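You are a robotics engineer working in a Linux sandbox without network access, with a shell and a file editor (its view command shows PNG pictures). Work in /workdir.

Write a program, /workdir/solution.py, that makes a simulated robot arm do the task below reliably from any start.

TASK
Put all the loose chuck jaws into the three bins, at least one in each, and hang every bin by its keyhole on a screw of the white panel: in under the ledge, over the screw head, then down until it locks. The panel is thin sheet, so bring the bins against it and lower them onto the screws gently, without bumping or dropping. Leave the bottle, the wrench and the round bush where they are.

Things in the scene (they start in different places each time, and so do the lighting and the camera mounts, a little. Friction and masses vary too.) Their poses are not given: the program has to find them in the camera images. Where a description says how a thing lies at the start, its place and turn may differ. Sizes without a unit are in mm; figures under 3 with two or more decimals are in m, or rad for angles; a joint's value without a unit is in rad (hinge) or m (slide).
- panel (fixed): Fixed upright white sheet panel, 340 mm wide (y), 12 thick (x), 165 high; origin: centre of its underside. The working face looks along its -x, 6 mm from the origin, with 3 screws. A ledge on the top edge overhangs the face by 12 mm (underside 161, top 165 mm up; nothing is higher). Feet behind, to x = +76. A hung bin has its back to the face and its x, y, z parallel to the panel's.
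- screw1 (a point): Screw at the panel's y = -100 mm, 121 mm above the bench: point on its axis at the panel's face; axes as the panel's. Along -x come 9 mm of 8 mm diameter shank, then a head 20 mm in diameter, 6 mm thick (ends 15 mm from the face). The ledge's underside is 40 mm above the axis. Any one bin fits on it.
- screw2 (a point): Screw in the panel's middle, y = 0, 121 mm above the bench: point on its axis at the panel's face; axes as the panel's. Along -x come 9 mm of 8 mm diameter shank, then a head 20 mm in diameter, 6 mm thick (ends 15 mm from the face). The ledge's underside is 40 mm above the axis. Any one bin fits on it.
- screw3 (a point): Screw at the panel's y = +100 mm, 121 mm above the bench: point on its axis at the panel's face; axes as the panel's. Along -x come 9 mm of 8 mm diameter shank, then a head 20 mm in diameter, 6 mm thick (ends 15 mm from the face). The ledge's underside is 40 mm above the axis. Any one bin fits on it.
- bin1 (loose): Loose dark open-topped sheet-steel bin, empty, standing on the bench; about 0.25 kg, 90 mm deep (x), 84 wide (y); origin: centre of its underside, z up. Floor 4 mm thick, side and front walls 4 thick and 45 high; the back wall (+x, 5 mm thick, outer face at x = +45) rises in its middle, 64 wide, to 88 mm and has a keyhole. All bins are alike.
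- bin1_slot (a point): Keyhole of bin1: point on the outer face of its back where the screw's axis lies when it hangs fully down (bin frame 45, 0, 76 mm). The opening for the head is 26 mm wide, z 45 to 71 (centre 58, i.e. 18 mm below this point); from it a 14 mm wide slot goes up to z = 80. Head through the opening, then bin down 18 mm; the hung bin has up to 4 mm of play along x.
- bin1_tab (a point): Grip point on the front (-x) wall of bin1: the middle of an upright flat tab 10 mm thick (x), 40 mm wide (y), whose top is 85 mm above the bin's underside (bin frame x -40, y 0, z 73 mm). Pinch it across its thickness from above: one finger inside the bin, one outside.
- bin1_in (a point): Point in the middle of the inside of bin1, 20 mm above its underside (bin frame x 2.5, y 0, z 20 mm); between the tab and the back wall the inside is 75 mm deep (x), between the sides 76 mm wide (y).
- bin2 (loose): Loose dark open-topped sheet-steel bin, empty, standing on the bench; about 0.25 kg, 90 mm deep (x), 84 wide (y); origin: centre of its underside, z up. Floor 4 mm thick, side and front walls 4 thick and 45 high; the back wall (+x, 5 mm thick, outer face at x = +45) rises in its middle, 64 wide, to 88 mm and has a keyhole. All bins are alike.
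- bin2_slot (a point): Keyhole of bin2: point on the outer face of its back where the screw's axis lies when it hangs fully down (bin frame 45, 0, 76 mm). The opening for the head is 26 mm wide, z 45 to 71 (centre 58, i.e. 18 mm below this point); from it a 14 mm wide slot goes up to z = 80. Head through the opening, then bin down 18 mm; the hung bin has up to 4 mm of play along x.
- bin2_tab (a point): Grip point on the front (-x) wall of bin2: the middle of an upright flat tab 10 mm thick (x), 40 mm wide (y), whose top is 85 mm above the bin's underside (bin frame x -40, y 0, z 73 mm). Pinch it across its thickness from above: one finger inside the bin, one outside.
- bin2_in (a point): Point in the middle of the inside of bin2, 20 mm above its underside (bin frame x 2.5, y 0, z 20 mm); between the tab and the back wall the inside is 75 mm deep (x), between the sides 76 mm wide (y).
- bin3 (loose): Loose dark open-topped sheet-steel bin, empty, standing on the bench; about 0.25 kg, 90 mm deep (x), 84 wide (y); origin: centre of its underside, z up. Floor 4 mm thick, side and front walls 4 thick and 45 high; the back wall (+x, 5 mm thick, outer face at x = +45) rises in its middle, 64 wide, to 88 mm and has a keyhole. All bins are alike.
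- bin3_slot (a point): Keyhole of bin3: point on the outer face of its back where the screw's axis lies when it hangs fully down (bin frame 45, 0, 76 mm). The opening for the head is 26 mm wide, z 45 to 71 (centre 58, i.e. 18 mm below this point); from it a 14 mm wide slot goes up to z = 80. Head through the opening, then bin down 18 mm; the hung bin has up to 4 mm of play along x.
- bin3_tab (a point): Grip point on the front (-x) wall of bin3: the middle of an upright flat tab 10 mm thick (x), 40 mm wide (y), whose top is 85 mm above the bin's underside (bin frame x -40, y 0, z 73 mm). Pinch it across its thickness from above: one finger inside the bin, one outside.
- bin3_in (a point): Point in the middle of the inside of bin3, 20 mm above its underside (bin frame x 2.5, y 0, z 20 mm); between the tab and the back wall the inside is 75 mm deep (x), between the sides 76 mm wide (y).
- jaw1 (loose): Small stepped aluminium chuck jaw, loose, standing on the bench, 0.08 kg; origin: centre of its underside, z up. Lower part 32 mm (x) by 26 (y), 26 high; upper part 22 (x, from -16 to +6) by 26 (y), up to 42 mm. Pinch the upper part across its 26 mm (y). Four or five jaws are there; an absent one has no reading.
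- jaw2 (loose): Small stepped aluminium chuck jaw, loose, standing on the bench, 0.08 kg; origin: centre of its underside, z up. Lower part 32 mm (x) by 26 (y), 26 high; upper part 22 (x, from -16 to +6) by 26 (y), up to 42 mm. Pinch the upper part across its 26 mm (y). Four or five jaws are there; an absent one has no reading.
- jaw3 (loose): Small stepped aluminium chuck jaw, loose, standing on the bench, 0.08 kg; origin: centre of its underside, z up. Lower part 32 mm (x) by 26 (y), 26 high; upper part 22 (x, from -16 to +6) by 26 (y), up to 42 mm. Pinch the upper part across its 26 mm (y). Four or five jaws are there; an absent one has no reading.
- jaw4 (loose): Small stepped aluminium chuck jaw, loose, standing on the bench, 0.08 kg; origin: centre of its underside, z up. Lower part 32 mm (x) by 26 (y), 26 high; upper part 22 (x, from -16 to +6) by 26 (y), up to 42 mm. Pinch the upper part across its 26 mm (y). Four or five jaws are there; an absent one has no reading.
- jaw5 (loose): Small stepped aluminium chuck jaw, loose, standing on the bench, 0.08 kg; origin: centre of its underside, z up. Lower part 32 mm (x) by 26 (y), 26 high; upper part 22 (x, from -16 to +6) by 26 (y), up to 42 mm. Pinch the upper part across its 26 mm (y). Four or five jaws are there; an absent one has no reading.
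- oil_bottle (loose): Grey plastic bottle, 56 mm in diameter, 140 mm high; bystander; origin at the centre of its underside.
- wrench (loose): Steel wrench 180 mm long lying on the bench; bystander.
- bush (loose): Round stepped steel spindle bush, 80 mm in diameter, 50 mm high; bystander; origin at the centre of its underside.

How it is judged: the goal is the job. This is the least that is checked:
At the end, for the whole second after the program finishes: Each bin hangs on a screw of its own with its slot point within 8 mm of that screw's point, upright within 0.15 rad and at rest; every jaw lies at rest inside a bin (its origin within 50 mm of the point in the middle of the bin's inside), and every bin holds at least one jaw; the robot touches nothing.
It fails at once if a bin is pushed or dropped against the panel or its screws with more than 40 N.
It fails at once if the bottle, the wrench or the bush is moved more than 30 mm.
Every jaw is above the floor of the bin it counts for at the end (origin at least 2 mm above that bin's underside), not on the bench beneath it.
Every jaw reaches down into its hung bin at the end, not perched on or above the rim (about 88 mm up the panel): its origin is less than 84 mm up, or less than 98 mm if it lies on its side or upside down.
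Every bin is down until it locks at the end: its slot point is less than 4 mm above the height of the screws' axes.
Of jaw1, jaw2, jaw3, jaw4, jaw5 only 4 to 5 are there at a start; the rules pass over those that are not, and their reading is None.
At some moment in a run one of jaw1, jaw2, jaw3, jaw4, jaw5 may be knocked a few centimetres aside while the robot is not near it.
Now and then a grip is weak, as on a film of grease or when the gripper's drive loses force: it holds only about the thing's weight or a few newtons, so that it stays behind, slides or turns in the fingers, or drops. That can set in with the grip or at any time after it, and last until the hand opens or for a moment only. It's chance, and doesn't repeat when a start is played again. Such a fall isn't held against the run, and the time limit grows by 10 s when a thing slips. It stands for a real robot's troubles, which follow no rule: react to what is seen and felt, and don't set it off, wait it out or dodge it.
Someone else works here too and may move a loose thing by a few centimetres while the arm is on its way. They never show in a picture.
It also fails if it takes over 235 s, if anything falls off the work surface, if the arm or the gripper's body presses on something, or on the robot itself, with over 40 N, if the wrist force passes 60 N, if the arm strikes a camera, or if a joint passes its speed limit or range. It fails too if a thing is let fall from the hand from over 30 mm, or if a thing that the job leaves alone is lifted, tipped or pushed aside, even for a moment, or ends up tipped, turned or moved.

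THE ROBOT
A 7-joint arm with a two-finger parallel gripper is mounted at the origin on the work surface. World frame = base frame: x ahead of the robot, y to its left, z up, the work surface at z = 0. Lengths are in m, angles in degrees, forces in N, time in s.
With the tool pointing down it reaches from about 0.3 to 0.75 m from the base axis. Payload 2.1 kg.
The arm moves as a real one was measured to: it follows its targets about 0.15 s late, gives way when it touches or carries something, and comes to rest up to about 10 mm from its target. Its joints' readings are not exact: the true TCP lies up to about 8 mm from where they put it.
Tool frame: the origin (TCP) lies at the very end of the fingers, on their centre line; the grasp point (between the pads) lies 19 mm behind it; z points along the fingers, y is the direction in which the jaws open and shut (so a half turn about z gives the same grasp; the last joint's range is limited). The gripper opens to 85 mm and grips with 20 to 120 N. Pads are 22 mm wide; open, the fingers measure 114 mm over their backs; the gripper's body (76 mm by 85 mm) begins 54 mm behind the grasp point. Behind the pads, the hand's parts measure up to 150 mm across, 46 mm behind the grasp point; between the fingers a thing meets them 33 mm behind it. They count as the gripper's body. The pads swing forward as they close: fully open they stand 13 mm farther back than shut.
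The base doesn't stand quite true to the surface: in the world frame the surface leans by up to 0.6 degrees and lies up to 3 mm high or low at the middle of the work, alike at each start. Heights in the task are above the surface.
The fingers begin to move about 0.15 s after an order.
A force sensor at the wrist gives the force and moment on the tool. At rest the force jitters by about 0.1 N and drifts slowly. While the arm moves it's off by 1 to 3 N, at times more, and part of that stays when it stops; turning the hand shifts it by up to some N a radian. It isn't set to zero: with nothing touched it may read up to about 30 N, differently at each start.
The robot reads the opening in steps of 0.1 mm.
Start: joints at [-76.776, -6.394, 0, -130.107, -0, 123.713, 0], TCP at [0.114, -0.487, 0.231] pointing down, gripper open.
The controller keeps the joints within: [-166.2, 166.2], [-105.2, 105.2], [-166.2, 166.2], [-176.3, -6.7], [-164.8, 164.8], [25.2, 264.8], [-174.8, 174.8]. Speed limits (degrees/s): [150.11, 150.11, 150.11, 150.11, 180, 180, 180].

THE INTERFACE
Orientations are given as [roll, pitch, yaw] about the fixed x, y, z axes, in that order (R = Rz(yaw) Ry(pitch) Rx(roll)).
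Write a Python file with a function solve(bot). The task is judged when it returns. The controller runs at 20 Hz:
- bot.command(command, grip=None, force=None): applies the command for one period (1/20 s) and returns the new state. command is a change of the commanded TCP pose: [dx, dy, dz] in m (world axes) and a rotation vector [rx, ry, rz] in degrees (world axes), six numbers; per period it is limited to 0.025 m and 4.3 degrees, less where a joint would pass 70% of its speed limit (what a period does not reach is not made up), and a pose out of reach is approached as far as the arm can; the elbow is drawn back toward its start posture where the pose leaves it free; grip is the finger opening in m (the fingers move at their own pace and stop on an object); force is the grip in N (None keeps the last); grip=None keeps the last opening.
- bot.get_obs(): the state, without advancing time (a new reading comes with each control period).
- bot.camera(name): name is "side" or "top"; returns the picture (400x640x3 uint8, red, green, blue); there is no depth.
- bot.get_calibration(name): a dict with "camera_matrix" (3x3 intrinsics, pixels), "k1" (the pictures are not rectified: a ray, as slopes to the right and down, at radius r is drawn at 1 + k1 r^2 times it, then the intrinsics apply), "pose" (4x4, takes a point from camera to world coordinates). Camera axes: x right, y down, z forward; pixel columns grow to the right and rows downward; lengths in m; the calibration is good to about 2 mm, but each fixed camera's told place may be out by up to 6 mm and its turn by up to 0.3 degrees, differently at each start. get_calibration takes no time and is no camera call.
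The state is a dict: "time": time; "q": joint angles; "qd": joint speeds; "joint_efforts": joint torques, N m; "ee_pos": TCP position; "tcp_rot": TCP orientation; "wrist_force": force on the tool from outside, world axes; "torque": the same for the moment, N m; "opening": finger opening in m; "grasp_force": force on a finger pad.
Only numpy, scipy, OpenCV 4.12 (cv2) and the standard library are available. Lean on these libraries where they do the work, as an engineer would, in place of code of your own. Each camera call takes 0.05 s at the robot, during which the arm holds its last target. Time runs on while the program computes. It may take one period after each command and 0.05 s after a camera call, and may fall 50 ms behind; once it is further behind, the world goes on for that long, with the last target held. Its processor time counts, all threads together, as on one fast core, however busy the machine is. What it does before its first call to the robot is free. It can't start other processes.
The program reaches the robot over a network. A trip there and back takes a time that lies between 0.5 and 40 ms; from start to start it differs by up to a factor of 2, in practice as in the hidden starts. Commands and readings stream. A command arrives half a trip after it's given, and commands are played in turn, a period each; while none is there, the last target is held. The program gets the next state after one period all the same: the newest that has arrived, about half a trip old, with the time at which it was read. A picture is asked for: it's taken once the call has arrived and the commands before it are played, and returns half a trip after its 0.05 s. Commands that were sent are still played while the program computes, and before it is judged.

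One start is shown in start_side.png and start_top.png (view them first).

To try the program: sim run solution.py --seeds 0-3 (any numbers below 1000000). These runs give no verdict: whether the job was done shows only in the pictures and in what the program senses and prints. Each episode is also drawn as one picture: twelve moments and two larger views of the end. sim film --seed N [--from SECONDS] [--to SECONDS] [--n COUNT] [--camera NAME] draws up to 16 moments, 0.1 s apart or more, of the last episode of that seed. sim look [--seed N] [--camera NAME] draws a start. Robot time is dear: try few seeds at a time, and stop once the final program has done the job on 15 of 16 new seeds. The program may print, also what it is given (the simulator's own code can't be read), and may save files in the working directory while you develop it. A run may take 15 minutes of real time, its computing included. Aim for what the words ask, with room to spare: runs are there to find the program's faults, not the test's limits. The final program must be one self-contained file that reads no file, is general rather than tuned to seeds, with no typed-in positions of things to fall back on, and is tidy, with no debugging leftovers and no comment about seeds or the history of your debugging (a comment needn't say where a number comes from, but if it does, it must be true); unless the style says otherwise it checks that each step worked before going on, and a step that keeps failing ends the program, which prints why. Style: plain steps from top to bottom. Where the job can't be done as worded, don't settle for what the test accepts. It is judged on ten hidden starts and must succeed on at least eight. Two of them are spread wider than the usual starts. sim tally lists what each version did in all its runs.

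```bash
cd /workdir; ls -la; sim --help; nproc; python3 -V
```

View /workdir/start_side.png

View /workdir/start_top.png

```text
total 664
drwxr-xr-x  3 agent agent   4096 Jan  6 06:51 .
drwxr-xr-x 23 root  root    4096 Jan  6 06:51 ..
drwxr-xr-x  2 agent agent   4096 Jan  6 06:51 pics
-rw-r--r--  1 agent agent 339694 Jan  1  1970 start_side.png
-rw-r--r--  1 agent agent 323624 Jan  1  1970 start_top.png
usage: sim [-h] {run,look,film,tally} ...

positional arguments:
  {run,look,film,tally}

options:
  -h, --help            show this help message and exit
4
Python 3.13.15
```

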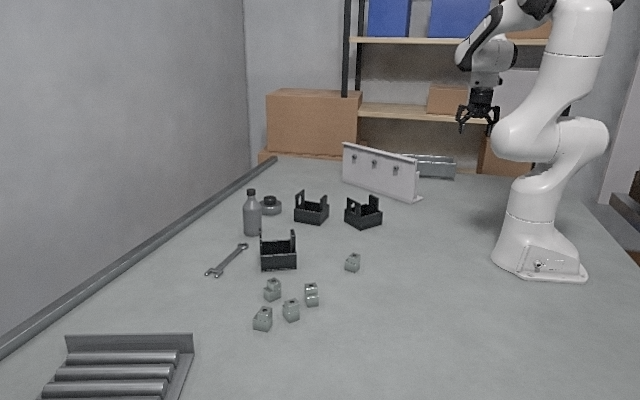

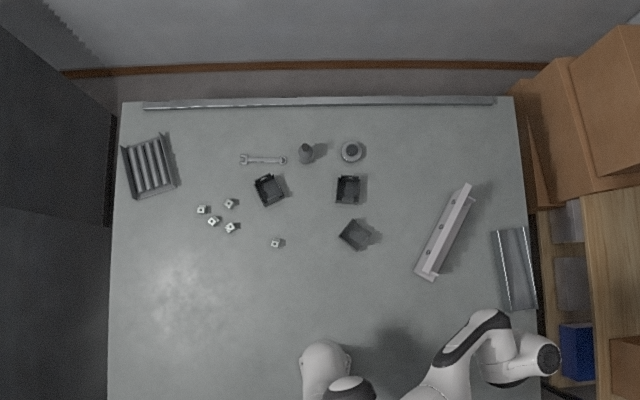

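```bash
cd /workdir; for c in run look film tally; do sim $c --help; done; ls pics; python3 -c "import cv2,scipy,numpy;print(cv2.__version__,scipy.__version__,numpy.__version__)"; pip list 2>/dev/null; sim tally
```

```text
usage: sim run [-h] [--seeds SEEDS] [--film] program

positional arguments:
  program

options:
  -h, --help     show this help message and exit
  --seeds SEEDS
  --film
usage: sim look [-h] [--seed SEED] [--camera CAMERA]

options:
  -h, --help       show this help message and exit
  --seed SEED
  --camera CAMERA
usage: sim film [-h] [--seed SEED] [--from START] [--to STOP] [--n N]
                [--camera CAMERA]

options:
  -h, --help       show this help message and exit
  --seed SEED
  --from START
  --to STOP
  --n N
  --camera CAMERA
usage: sim tally [-h] [program]

positional arguments:
  program

options:
  -h, --help  show this help message and exit
4.12.0 1.16.1 2.3.5
no runs yet
```

```bash
cd /workdir; mkdir -p data; cat > grab.py <<'E'
import numpy as np, cv2, pickle, time, os
def solve(bot):
    o=bot.get_obs(); print(o)
    d={'obs':o}
    for n in ('top','side'):
        d[n]=[bot.camera(n) for _ in range(3)]
        d['c'+n]=bot.get_calibration(n); print(d['c'+n])
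    k=len(os.listdir('data'))
    pickle.dump(d,open('data/s%d_%d.pkl'%(k,int(abs(o['wrist_force'][0])*1000)),'wb'))
    print(bot.get_obs()['time'])
E
time sim run grab.py --seeds 0-1; ls data pics; time sim look --seed 2; ls pics
```

```text
seed 0: ran (1.67 s)
  peaks (forces smoothed over 0.04 s; joint_speed as a share of its limit): {'wrist_N': 0.04, 'joint_speed': 0.0}
  printed:
    {'time': 0.0, 'q': array([-7.67777548e+01, -6.43855308e+00,  2.68386350e-03, -1.30163050e+02,
           -1.81899557e-05,  1.23702719e+02,  2.65538859e-03]), 'qd': array([-0.09569475, -0.05177731, -0.07092515, -0.00066149,  0.04938567,
            0.14899182, -0.02967807]), 'joint_efforts': array([ 6.90482420e-02, -2.66786591e+01,  4.46441342e-03,  2.29497204e+01,
            6.62387738e-01,  2.43061515e+00, -1.30636626e-02]), 'ee_pos': array([ 0.11429976, -0.4863708 ,  0.23124462]), 'tcp_rot': array([ 1.79999683e+02,  2.17782955e-02, -7.67777332e+01]), 'wrist_force': array([  3.76388222,   7.31843508, -12.26375294]), 'torque': array([ 0.24490369, -0.00798989,  0.06835786]), 'grasp_force': 0.0, 'opening': 0.085386}
    {'camera_matrix': array([[385.38327141,   0.        , 321.4253762 ],
           [  0.        , 385.38327141, 201.71818292],
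           [  0.        ,   0.        ,   1.        ]]), 'k1': -0.09608298507004288, 'pose': array([[-7.30776512e-03, -9.87132309e-01,  1.59738537e-01,
             3.50917765e-01],
           [-9.99973298e-01,  7.21341094e-03, -1.17053145e-03,
            -1.73767611e-03],
           [ 3.20970278e-06, -1.59742826e-01, -9.87158665e-01,
             1.42909602e+00],
           [ 0.00000000e+00,  0.00000000e+00,  0.00000000e+00,
             1.00000000e+00]])}
    {'camera_matrix': array([[407.82313528,   0.        , 321.19474635],
           [  0.        , 407.82313528, 197.93162252],
           [  0.        ,   0.        ,   1.        ]]), 'k1': 0.032357837330357006, 'pose': array([[-0.95719563, -0.12101186,  0.26293089,  0.25331165],
           [-0.2886779 ,  0.33318289, -0.89758244,  1.07546601],
           [ 0.02101405, -0.93506433, -0.35385465,  0.51529384],
           [ 0.        ,  0.        ,  0.        ,  1.        ]])}
    0.3667
seed 1: ran (1.7 s)
  peaks (forces smoothed over 0.04 s; joint_speed as a share of its limit): {'wrist_N': 0.04, 'joint_speed': 0.0}
  printed:
    {'time': 0.0, 'q': array([-7.67760549e+01, -6.43699527e+00,  3.13305005e-04, -1.30164742e+02,
            4.61990020e-04,  1.23707215e+02, -7.04441777e-04]), 'qd': array([-0.08179583, -0.01647905,  0.11041317,  0.0815638 ,  0.06131659,
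            0.07684561, -0.00244757]), 'joint_efforts': array([ 7.15040218e-02, -2.66603858e+01,  1.32490712e-02,  2.29714727e+01,
            6.78665392e-01,  2.43763339e+00, -1.33497738e-02]), 'ee_pos': array([ 0.11429769, -0.48637816,  0.23122455]), 'tcp_rot': array([-1.79999651e+02,  2.05319670e-02, -7.67752956e+01]), 'wrist_force': array([ 1.11311328, -6.91680617, -3.16075375]), 'torque': array([ 0.01908798, -0.01677953,  0.02598421]), 'grasp_force': 0.0, 'opening': 0.085386}
    {'camera_matrix': array([[385.38327141,   0.        , 321.4253762 ],
           [  0.        , 385.38327141, 201.71818292],
           [  0.        ,   0.        ,   1.        ]]), 'k1': -0.09608298507004288, 'pose': array([[-0.01992232, -0.98578979,  0.16679807,  0.33348897],
           [-0.99978341,  0.02064729,  0.00261322,  0.00880928],
           [-0.00602001, -0.16670988, -0.98598761,  1.45023216],
           [ 0.        ,  0.        ,  0.        ,  1.        ]])}
    {'camera_matrix': array([[407.82313528,   0.        , 321.19474635],
           [  0.        , 407.82313528, 197.93162252],
           [  0.        ,   0.        ,   1.        ]]), 'k1': 0.032357837330357006, 'pose': array([[-0.96253253, -0.08198456,  0.25847563,  0.25293116],
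           [-0.27058363,  0.35283701, -0.89570673,  1.08977742],
           [-0.01776564, -0.93208614, -0.36180079,  0.52973105],
           [ 0.        ,  0.        ,  0.        ,  1.        ]])}
    0.3917
2 run
data:
s0_1113.pkl
s1_3763.pkl

pics:
picture: /workdir/pics/look_1.png
look_1.png

real	0m17.133s
user	0m0.046s
sys	0m0.012s

real	0m6.816s
user	0m0.029s
sys	0m0.008s
```

```bash
cd /workdir; rm data/*; sed -i '/print/d' grab.py; sed -i 's/    d={/    o=bot.get_obs()\n    d={/; s/^    k=len/        d["c"+n]=bot.get_calibration(n)\n    k=len/' grab.py; cat grab.py; for s in 0 1 2 3 4 5 6 7 8 9 10 11; do sim run grab.py --seeds $s | head -1; mv data/s*_*.pkl data/seed$s.pk; done; ls data pics
```

View /workdir/pics/look_1.png

```text
import numpy as np, cv2, pickle, time, os
def solve(bot):
    o=bot.get_obs()
    d={'obs':o}
    for n in ('top','side'):
        d[n]=[bot.camera(n) for _ in range(3)]
        d["c"+n]=bot.get_calibration(n)
    k=len(os.listdir('data'))
    pickle.dump(d,open('data/s%d_%d.pkl'%(k,int(abs(o['wrist_force'][0])*1000)),'wb'))
seed 0: ran (1.67 s)
seed 1: ran (1.7 s)
seed 2: ran (1.71 s)
seed 3: ran (1.77 s, 0.05 s of it while the program computed)
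seed 4: ran (1.7 s)
seed 5: ran (1.7 s)
seed 6: ran (1.67 s)
seed 7: ran (1.67 s)
seed 8: ran (1.7 s)
seed 9: ran (1.67 s)
seed 10: ran (1.67 s)
seed 11: ran (1.71 s)
data:
seed0.pk
seed1.pk
seed10.pk
seed11.pk
seed2.pk
seed3.pk
seed4.pk
seed5.pk
seed6.pk
seed7.pk
seed8.pk
seed9.pk

pics:
look_1.png
```

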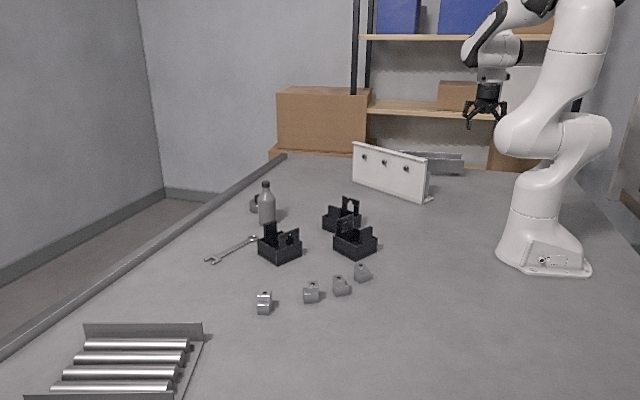

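```bash
cd /workdir; cat > mont.py <<'E'
import pickle,cv2,numpy as np
D=[pickle.load(open(f'data/seed{s}.pk','rb')) for s in range(12)]
for n,(x0,x1,y0,y1) in dict(top=(160,520,110,310),side=(150,470,130,350)).items():
  for h in (0,1):
    ims=[cv2.resize(d[n][0][y0:y1,x0:x1,::-1],None,fx=2.6,fy=2.6,interpolation=cv2.INTER_CUBIC) for d in D[6*h:6*h+6]]
    cv2.imwrite(f'm_{n}{h}.png',np.vstack([np.hstack(ims[i:i+2]) for i in (0,2,4)]))
d=D[0]
print(np.std(d['top'][0].astype(float)-d['top'][1]),np.std(d['side'][0].astype(float)-d['side'][1]))
for d in D: print(d['ctop']['pose'][:3,3],d['cside']['pose'][:3,3],d['ctop']['k1'],d['ctop']['camera_matrix'][0])
E
python3 mont.py
```

View /workdir/m_top0.png

View /workdir/m_side0.png

View /workdir/m_top1.png

View /workdir/m_side1.png

```text
3.1691686934879337 3.389978445954195
[ 0.35091777 -0.00173768  1.42909602] [0.25331165 1.07546601 0.51529384] -0.09608298507004288 [385.38327141   0.         321.4253762 ]
[0.33348897 0.00880928 1.45023216] [0.25293116 1.08977742 0.52973105] -0.09608298507004288 [385.38327141   0.         321.4253762 ]
[0.34493776 0.02575816 1.45552025] [0.24928428 1.09368226 0.55150594] -0.09608298507004288 [385.38327141   0.         321.4253762 ]
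[0.35797069 0.00895885 1.45636251] [0.23286082 1.09931945 0.51609319] -0.09608298507004288 [385.38327141   0.         321.4253762 ]
[ 0.33455741 -0.00429772  1.45360124] [0.26861743 1.06261671 0.54418359] -0.09608298507004288 [385.38327141   0.         321.4253762 ]
[0.3434095  0.02066324 1.44127188] [0.23597632 1.08645978 0.5352342 ] -0.09608298507004288 [385.38327141   0.         321.4253762 ]
[ 0.3705847  -0.00533741  1.44354978] [0.2535122  1.076012   0.52855537] -0.09608298507004288 [385.38327141   0.         321.4253762 ]
[ 3.30226748e-01 -5.98411537e-04  1.43424882e+00] [0.2349457  1.07118179 0.53579171] -0.09608298507004288 [385.38327141   0.         321.4253762 ]
[0.36542655 0.01727825 1.44600103] [0.2680487  1.07707149 0.55384563] -0.09608298507004288 [385.38327141   0.         321.4253762 ]
[0.343872   0.008108   1.45488532] [0.26650798 1.09196946 0.5379357 ] -0.09608298507004288 [385.38327141   0.         321.4253762 ]
[ 3.70333080e-01 -9.20574144e-04  1.46036934e+00] [0.2705196  1.09426711 0.55425397] -0.09608298507004288 [385.38327141   0.         321.4253762 ]
[3.40489151e-01 6.53819704e-04 1.46075129e+00] [0.2602129  1.07333154 0.55781918] -0.09608298507004288 [385.38327141   0.         321.4253762 ]
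```

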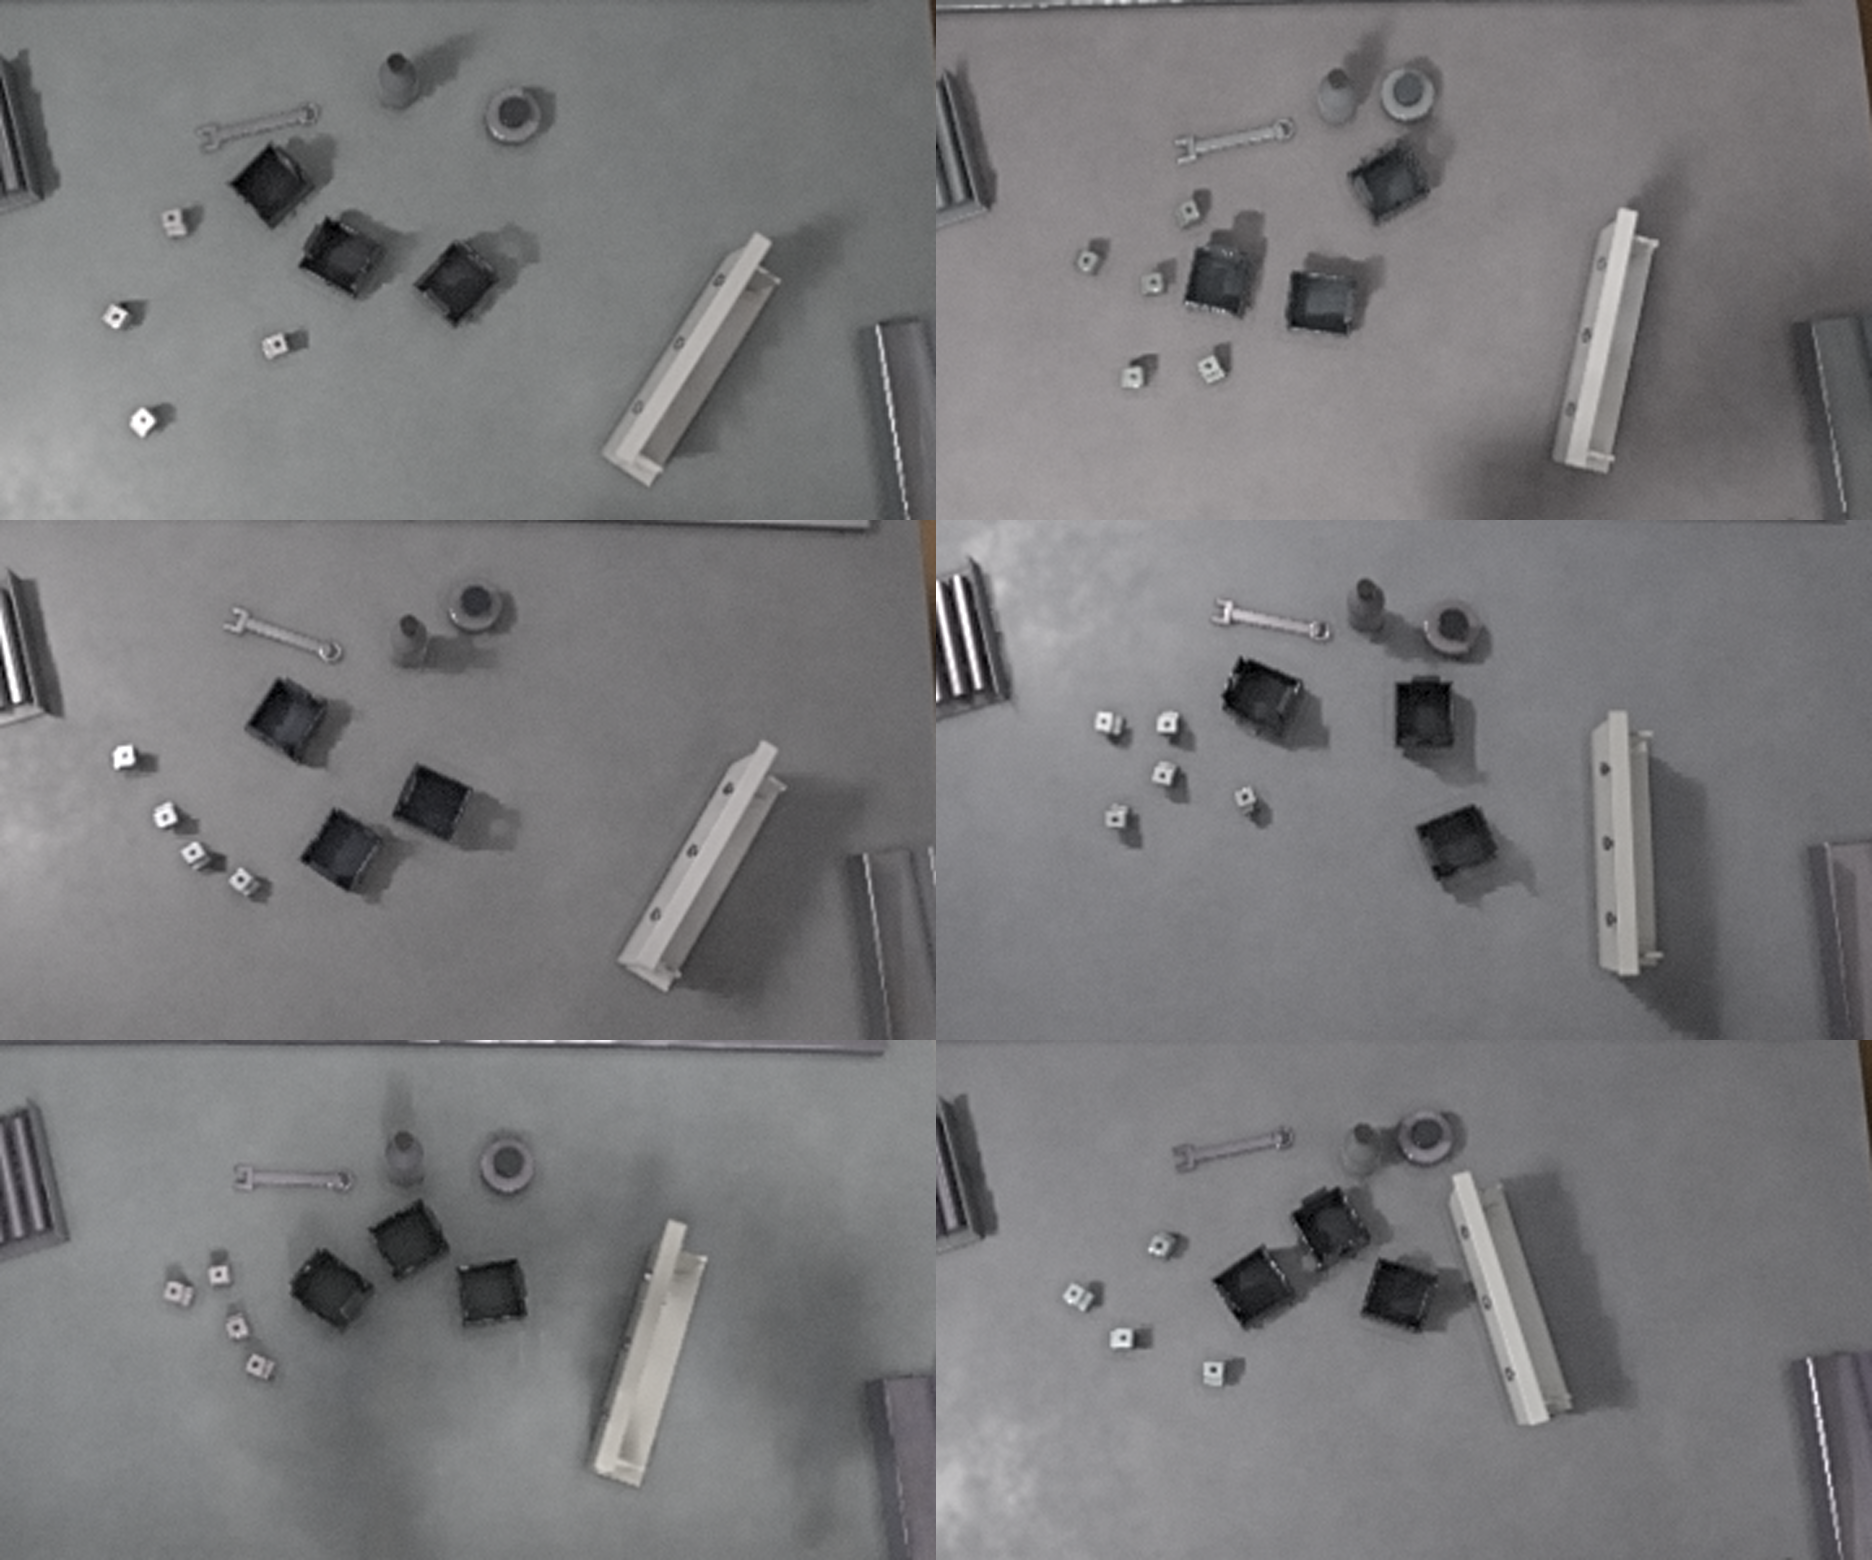

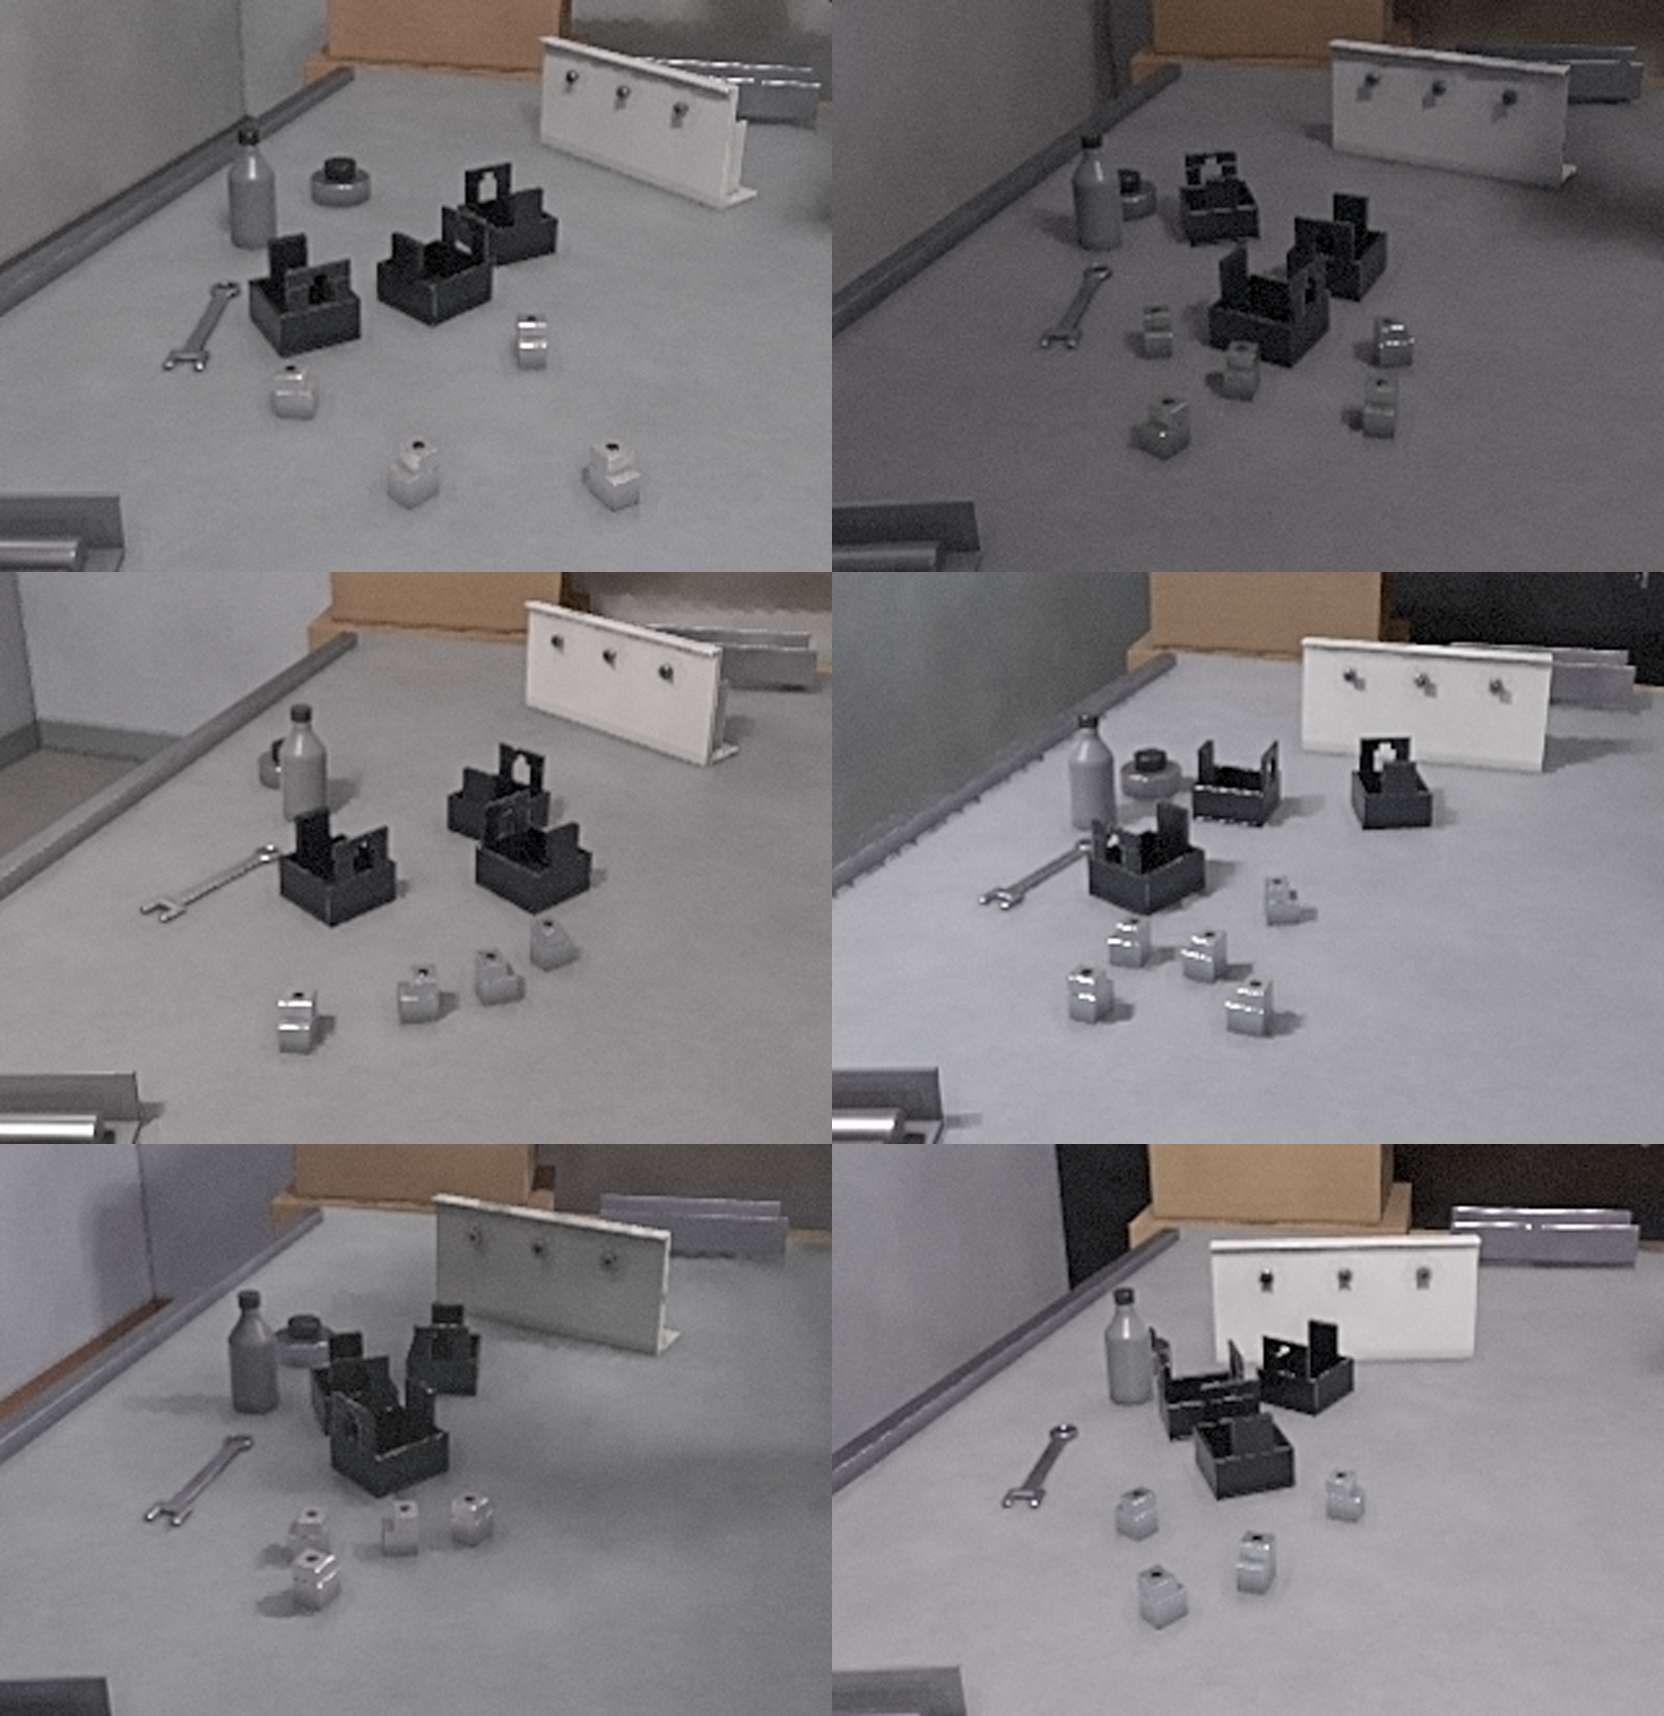

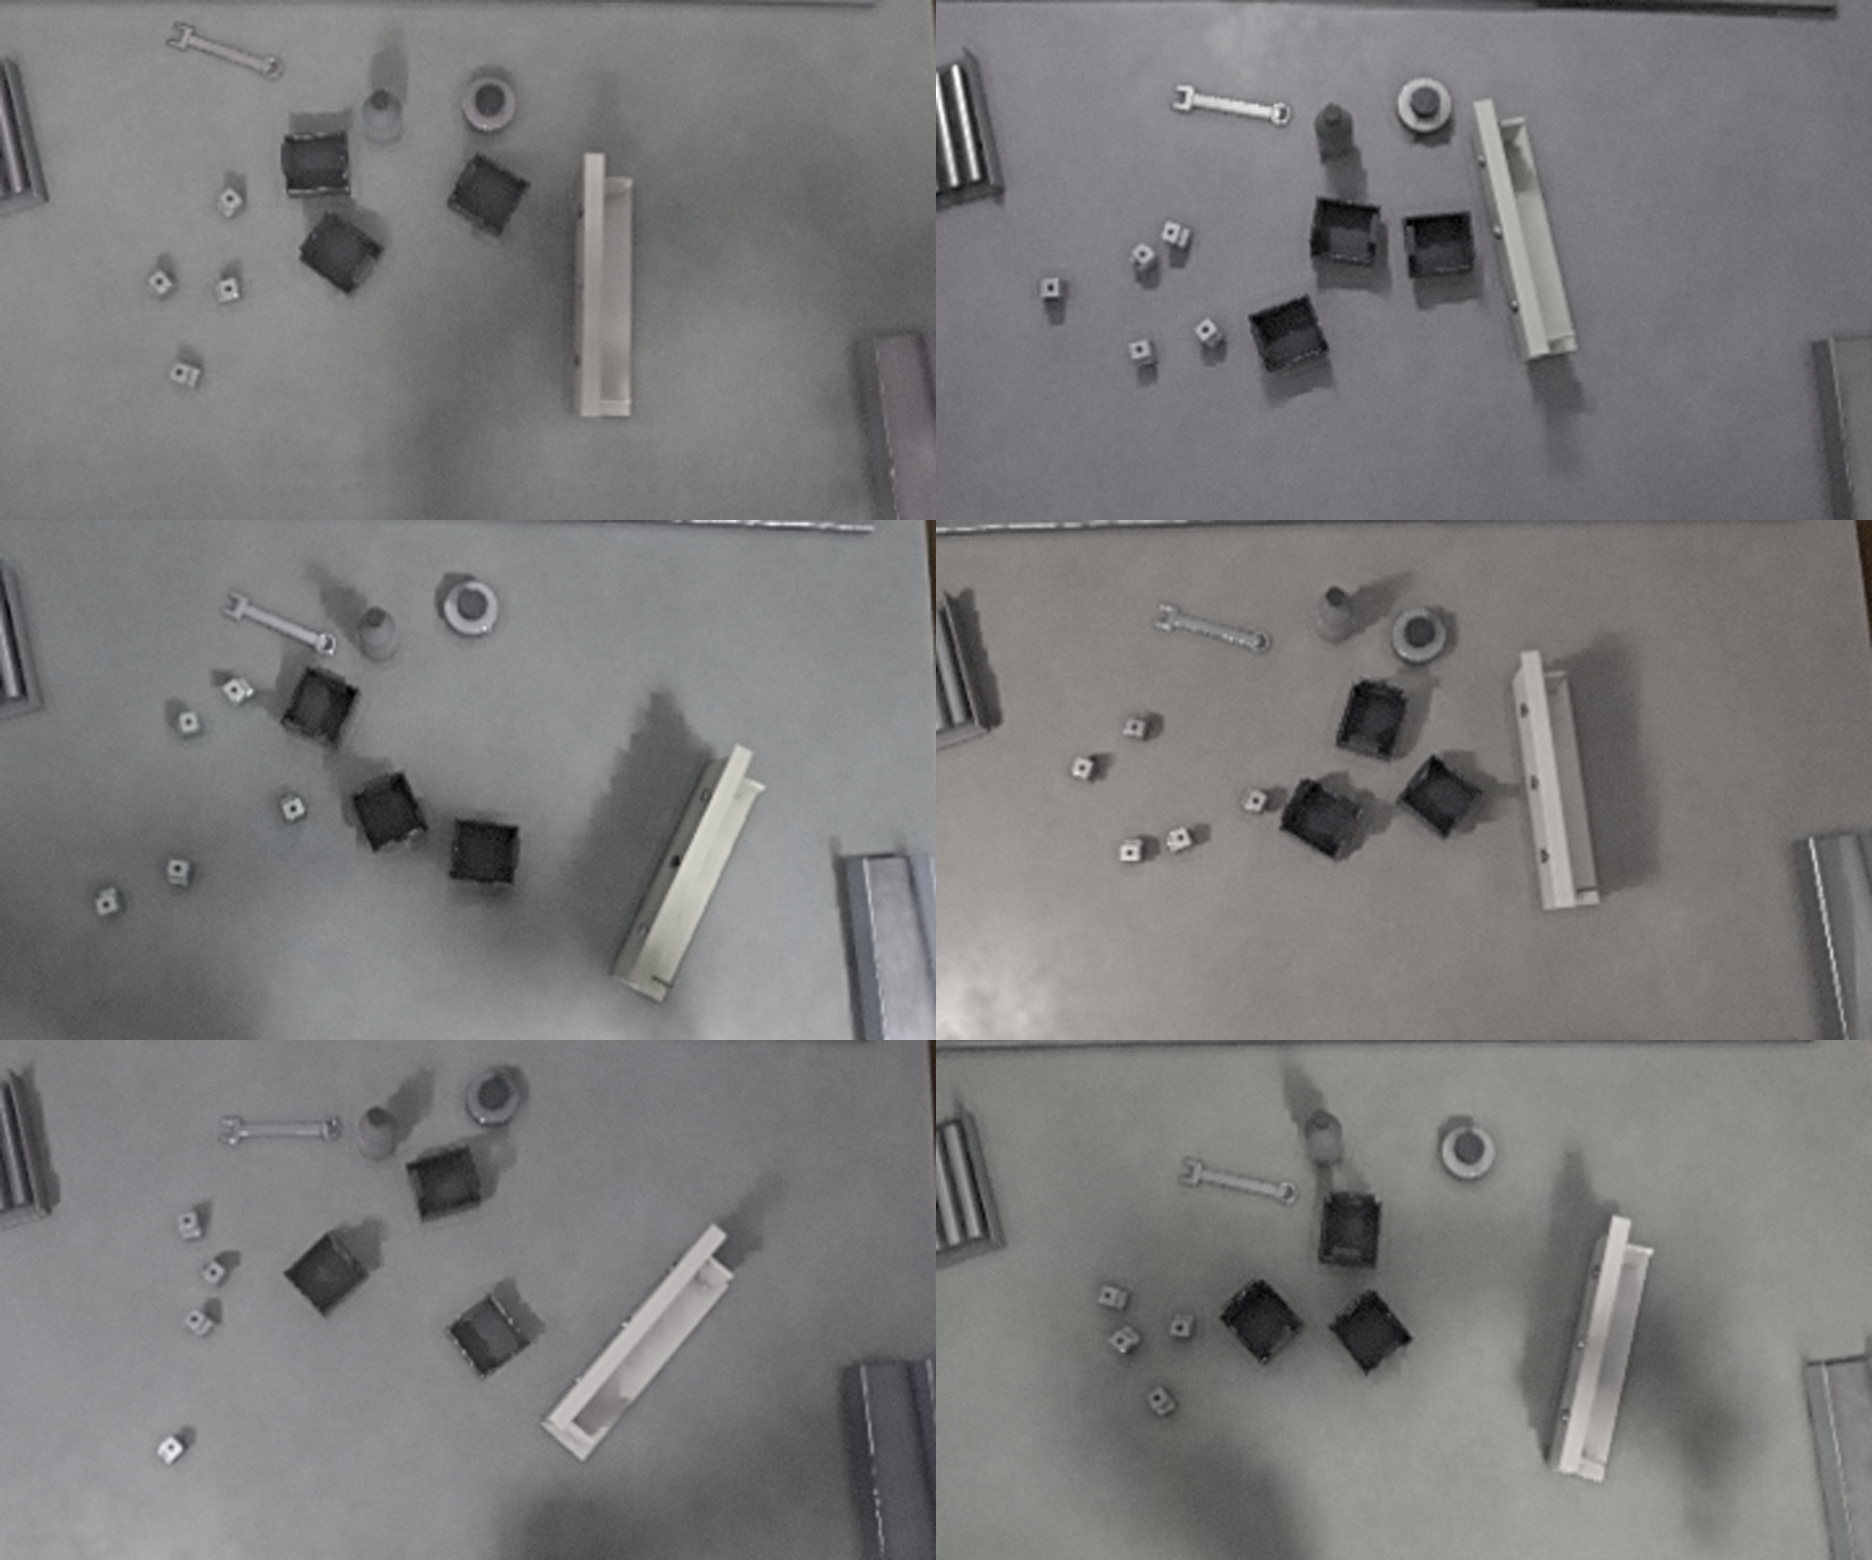

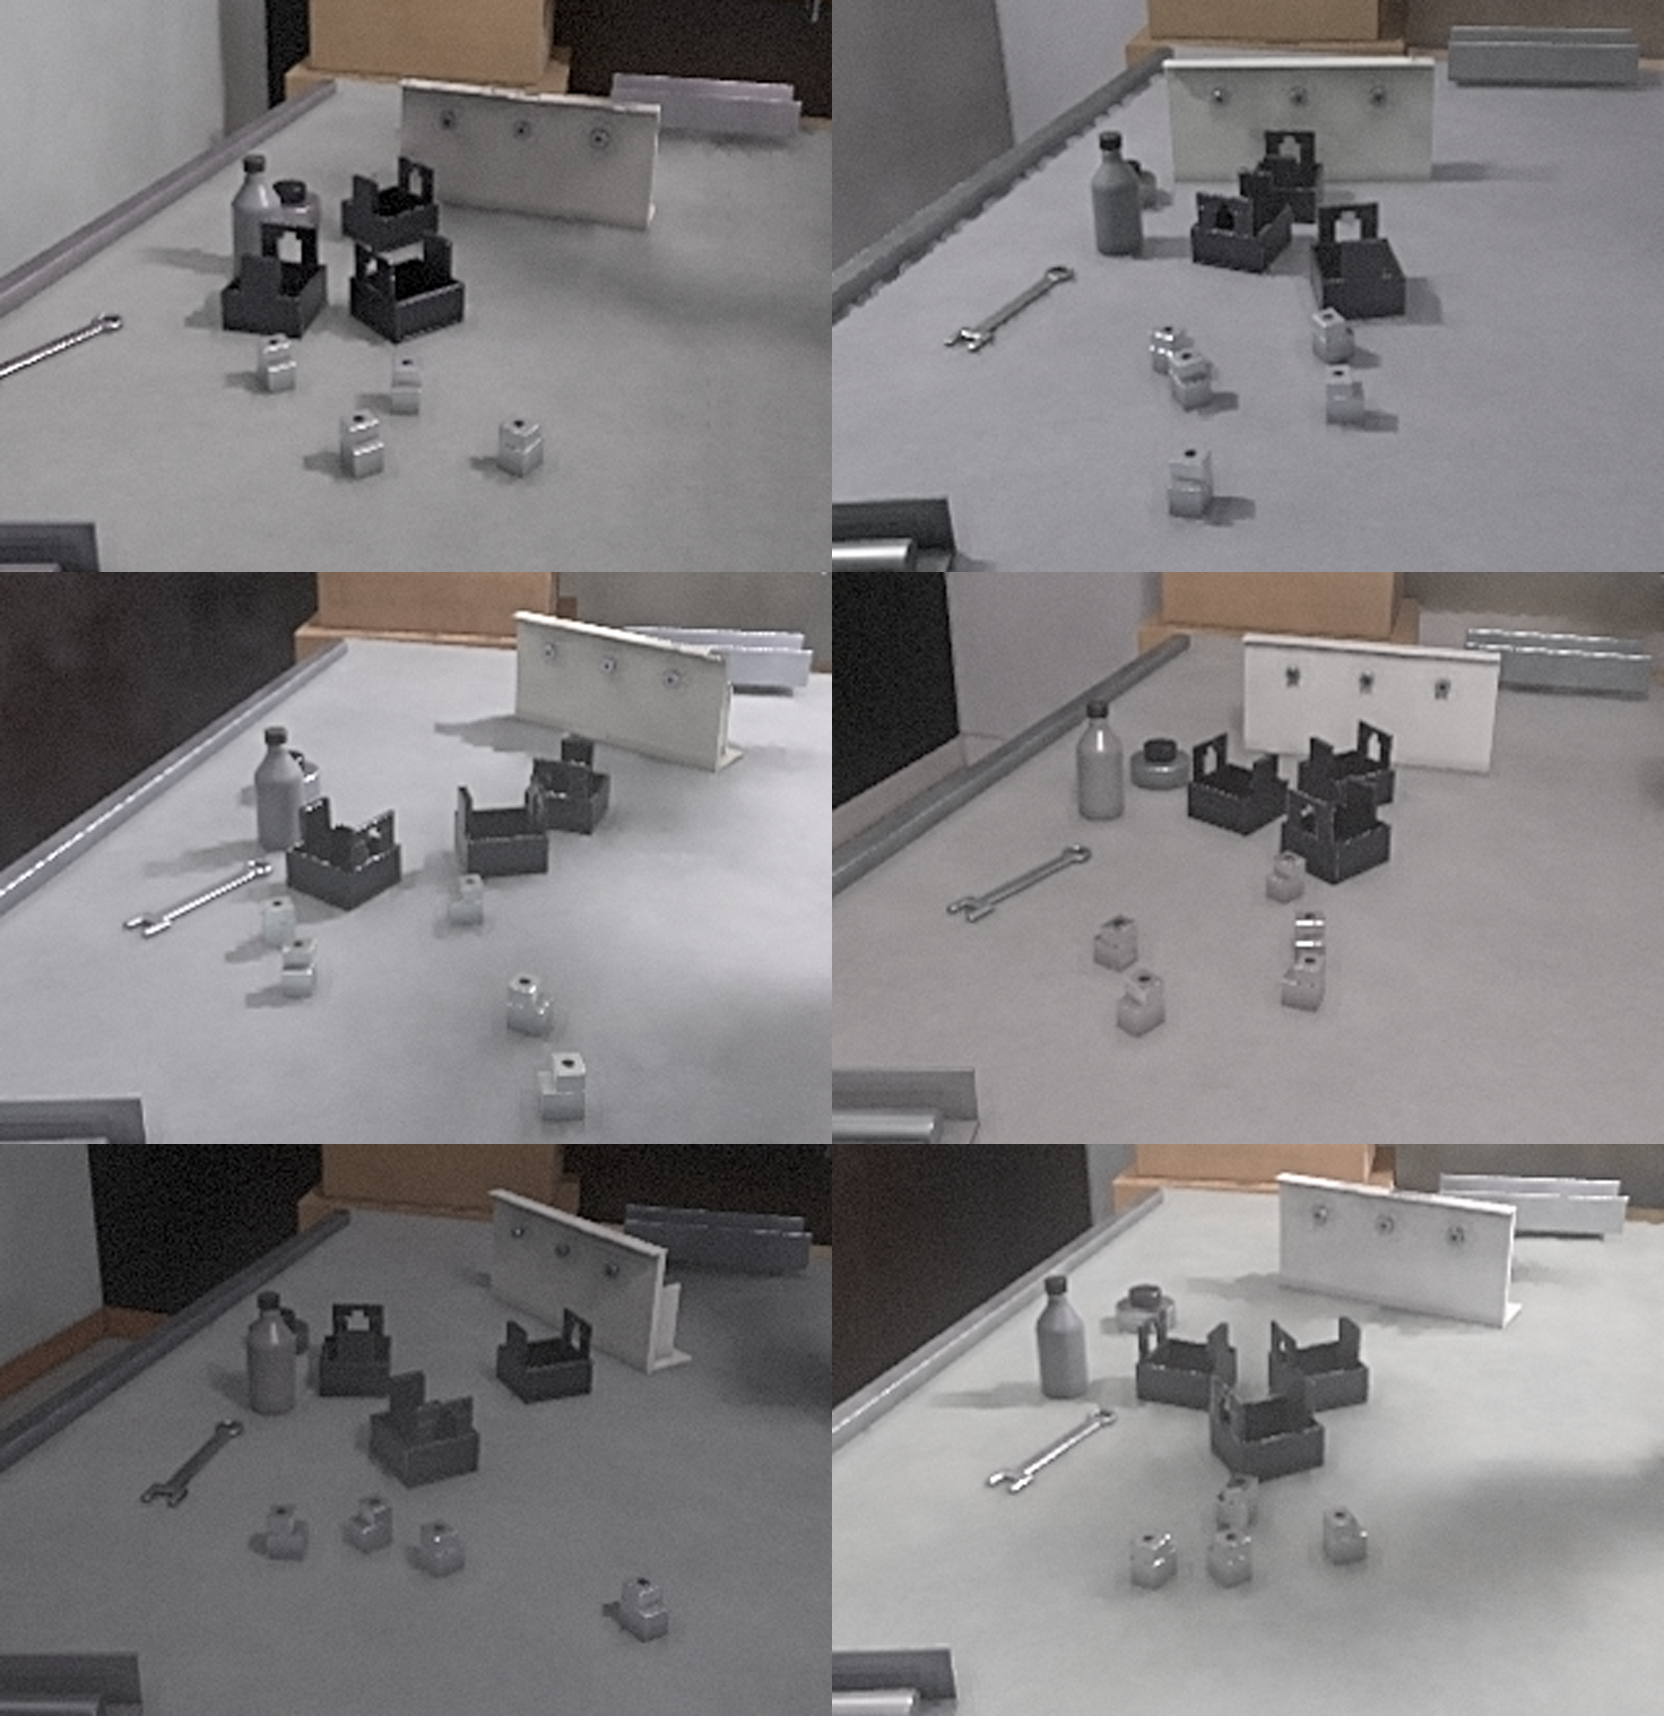

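```bash
cd /workdir; cat > exp1.py <<'E'
import numpy as np, cv2, pickle
from scipy.spatial.transform import Rotation as Ro
def solve(bot):
    log=[];shots=[]
    o=bot.get_obs()
    S=dict(p=o['ee_pos'].copy(),R=Ro.from_euler('xyz',o['tcp_rot'],degrees=True))
    def step(p,R,grip=None,force=None):
        o=bot.command(np.r_[p-S['p'],(R*S['R'].inv()).as_rotvec(degrees=True)],grip,force)
        S['p'],S['R']=p.copy(),R
        log.append(dict(o,cp=p.copy(),cR=R.as_rotvec()));return o
    def wait(n,grip=None):
        for i in range(n): o=step(S['p'],S['R'],grip)
        return o
    def move(p,yaw,v=.3,tilt=0,grip=None):
        p=np.array(p,float);R=Ro.from_euler('xyz',[180,tilt,yaw],degrees=True)
        p0,R0=S['p'],S['R'];rv=(R*R0.inv()).as_rotvec()
        n=int(max(np.linalg.norm(p-p0)/v,np.degrees(np.linalg.norm(rv))/70)*1.5*20)+6
        for i in range(1,n+1):
            s=i/n;s=s*s*(3-2*s);step(p0+s*(p-p0),Ro.from_rotvec(rv*s)*R0,grip)
        o=wait(14)
        print(p,yaw,'err',np.round((o['ee_pos']-p)*1e3,1),np.round((Ro.from_euler('xyz',o['tcp_rot'],degrees=True)*R.inv()).as_rotvec(degrees=True),2),'q',np.round(o['q'],1),'F',np.round(o['wrist_force'],1))
    def shot():
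        shots.append(dict(o=bot.get_obs(),top=bot.camera('top'),side=bot.camera('side')))
    shot()
    move([.35,-.3,.25],-40)
    move([.38,-.1,.15],0);shot()
    move([.35,.1,.06],0);shot()
    wait(20,0.0);shot()
    move([.35,.1,.06],90);shot()
    wait(20,0.085);shot()
    move([.5,.3,.12],90);shot()
    move([.5,.3,.12],0);shot()
    move([.5,.3,.12],0,tilt=-30);shot()
    wait(20,0.0);shot()
    move([.35,.1,.12],0)
    move([.35,.1,.02],0);shot()
    f0=log[-1]['wrist_force']
    for i in range(150):
        o=step(S['p']+[0,0,-.0005],S['R'])
        if o['wrist_force'][2]-f0[2]>18:break
    wait(10);shot()
    for i in range(50): step(S['p']+[0,0,.0005],S['R'])
    move([.35,.1,.06],0)
    for d in ([.002,0,0],[.002,0,0],[.002,0,0],[-.002,0,0],[-.002,0,0],[0,.002,0],[0,.002,0],[0,.002,0],[0,-.002,0],[0,0,.002],[0,0,.002],[0,0,-.002]):
        step(S['p']+d,S['R']);o=wait(10);print(d,np.round((o['ee_pos']-[.35,.1,.06])*1e3,2))
    pickle.dump((log,shots,{n:bot.get_calibration(n) for n in('top','side')}),open('exp1.pk','wb'))
E
time sim run exp1.py --seeds 3
```

```text
seed 3: ran (40.07 s, 0.16 s of it while the program computed)
  peaks (forces smoothed over 0.04 s; joint_speed as a share of its limit): {'wrist_N': 24.18, 'joint_speed': 0.66}; upsets: ['bin1 was moved 25 mm at 12.8 s', 'jaw5 knocked at 28.8 s']
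  printed:
    [ 0.35 -0.3   0.25] -40 err [ 0.7 -2.9 -2. ] [-1.12 -0.28 -0.56] q [ -52.4  -14.7   11.4 -136.3    2.7  122.8   -2.2] F [ 3.3  0.  -0.1]
    [ 0.38 -0.1   0.15] 0 err [-2.7 -0.1  0.3] [ 0.12  1.27 -0.63] q [ -26.5  -17.1   12.2 -154.1    4.9  136.   -17.8] F [ 2.8 -0.   0.1]
    [0.35 0.1  0.06] 0 err [-4.7 -2.4  1.4] [0.03 0.85 0.43] q [  -5.2   -8.3   22.7 -162.9    8.   154.2    9.6] F [2.9 0.  0.2]
    [0.35 0.1  0.06] 90 err [-4.6 -0.9  2.5] [ 0.07  0.86 -1.13] q [  12.4   -7.9    3.8 -162.9    1.9  154.2  -74.4] F [ 2.8 -0.8 -0. ]
    [0.5  0.3  0.12] 90 err [-1.   1.1 -0.2] [ 1.34 -0.41  0.49] q [  24.9   15.3    6.  -120.5   -0.9  136.8  -59.1] F [ 2.7 -0.7  0.1]
    [0.5  0.3  0.12] 0 err [ 1.3 -3.1 -0.3] [ 0.03 -1.08  1.09] q [  35.2   15.3   -4.5 -120.4    1.   136.7   29.1] F [2.9 0.1 0.2]
    [0.5  0.3  0.12] 0 err [ 0.8 -3.6 -5.4] [-1.39  0.63 -0.17] q [  48.9   10.1  -18.1 -136.8  -56.4  164.4   84. ] F [ 2.8 -0.1  0. ]
    [0.35 0.1  0.12] 0 err [ 5.1 -0.1 -3.3] [-0.54 -0.56 -0.29] q [  32.1  -17.6  -17.7 -160.9  -10.2  144.    23.7] F [3.1 0.1 0.2]
    [0.35 0.1  0.02] 0 err [-3.6 -1.9 -0.8] [-0.67  0.77 -0.22] q [  30.2    1.5  -14.  -162.4   -0.2  162.9   16.6] F [ 2.8 -0.   0.1]
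    [0.35 0.1  0.06] 0 err [ 2.1  2.4 -2.1] [ 0.74 -0.17  0.45] q [  19.5   -6.4   -3.7 -162.7    0.6  156.7   14.8] F [ 3.1 -0.1  0.2]
    [0.002, 0, 0] [ 2.25  1.84 -2.09]
    [0.002, 0, 0] [ 3.37  1.57 -1.56]
    [0.002, 0, 0] [ 5.37  1.56 -0.53]
    [-0.002, 0, 0] [ 5.27  1.92 -0.5 ]
    [-0.002, 0, 0] [ 4.49  2.12 -0.88]
    [0, 0.002, 0] [ 4.    3.82 -0.87]
    [0, 0.002, 0] [ 3.5   5.54 -0.85]
    [0, 0.002, 0] [ 3.02  7.14 -0.87]
    [0, -0.002, 0] [ 3.46  5.71 -0.86]
    [0, 0, 0.002] [ 3.4   5.72 -0.88]
    [0, 0, 0.002] [ 3.64  5.74 -0.76]
    [0, 0, -0.002] [ 3.65  5.65 -0.77]
seed 3 drawn, picture: /workdir/pics/film_15_3.png
1 run

real	0m57.357s
user	0m0.046s
sys	0m0.030s
```

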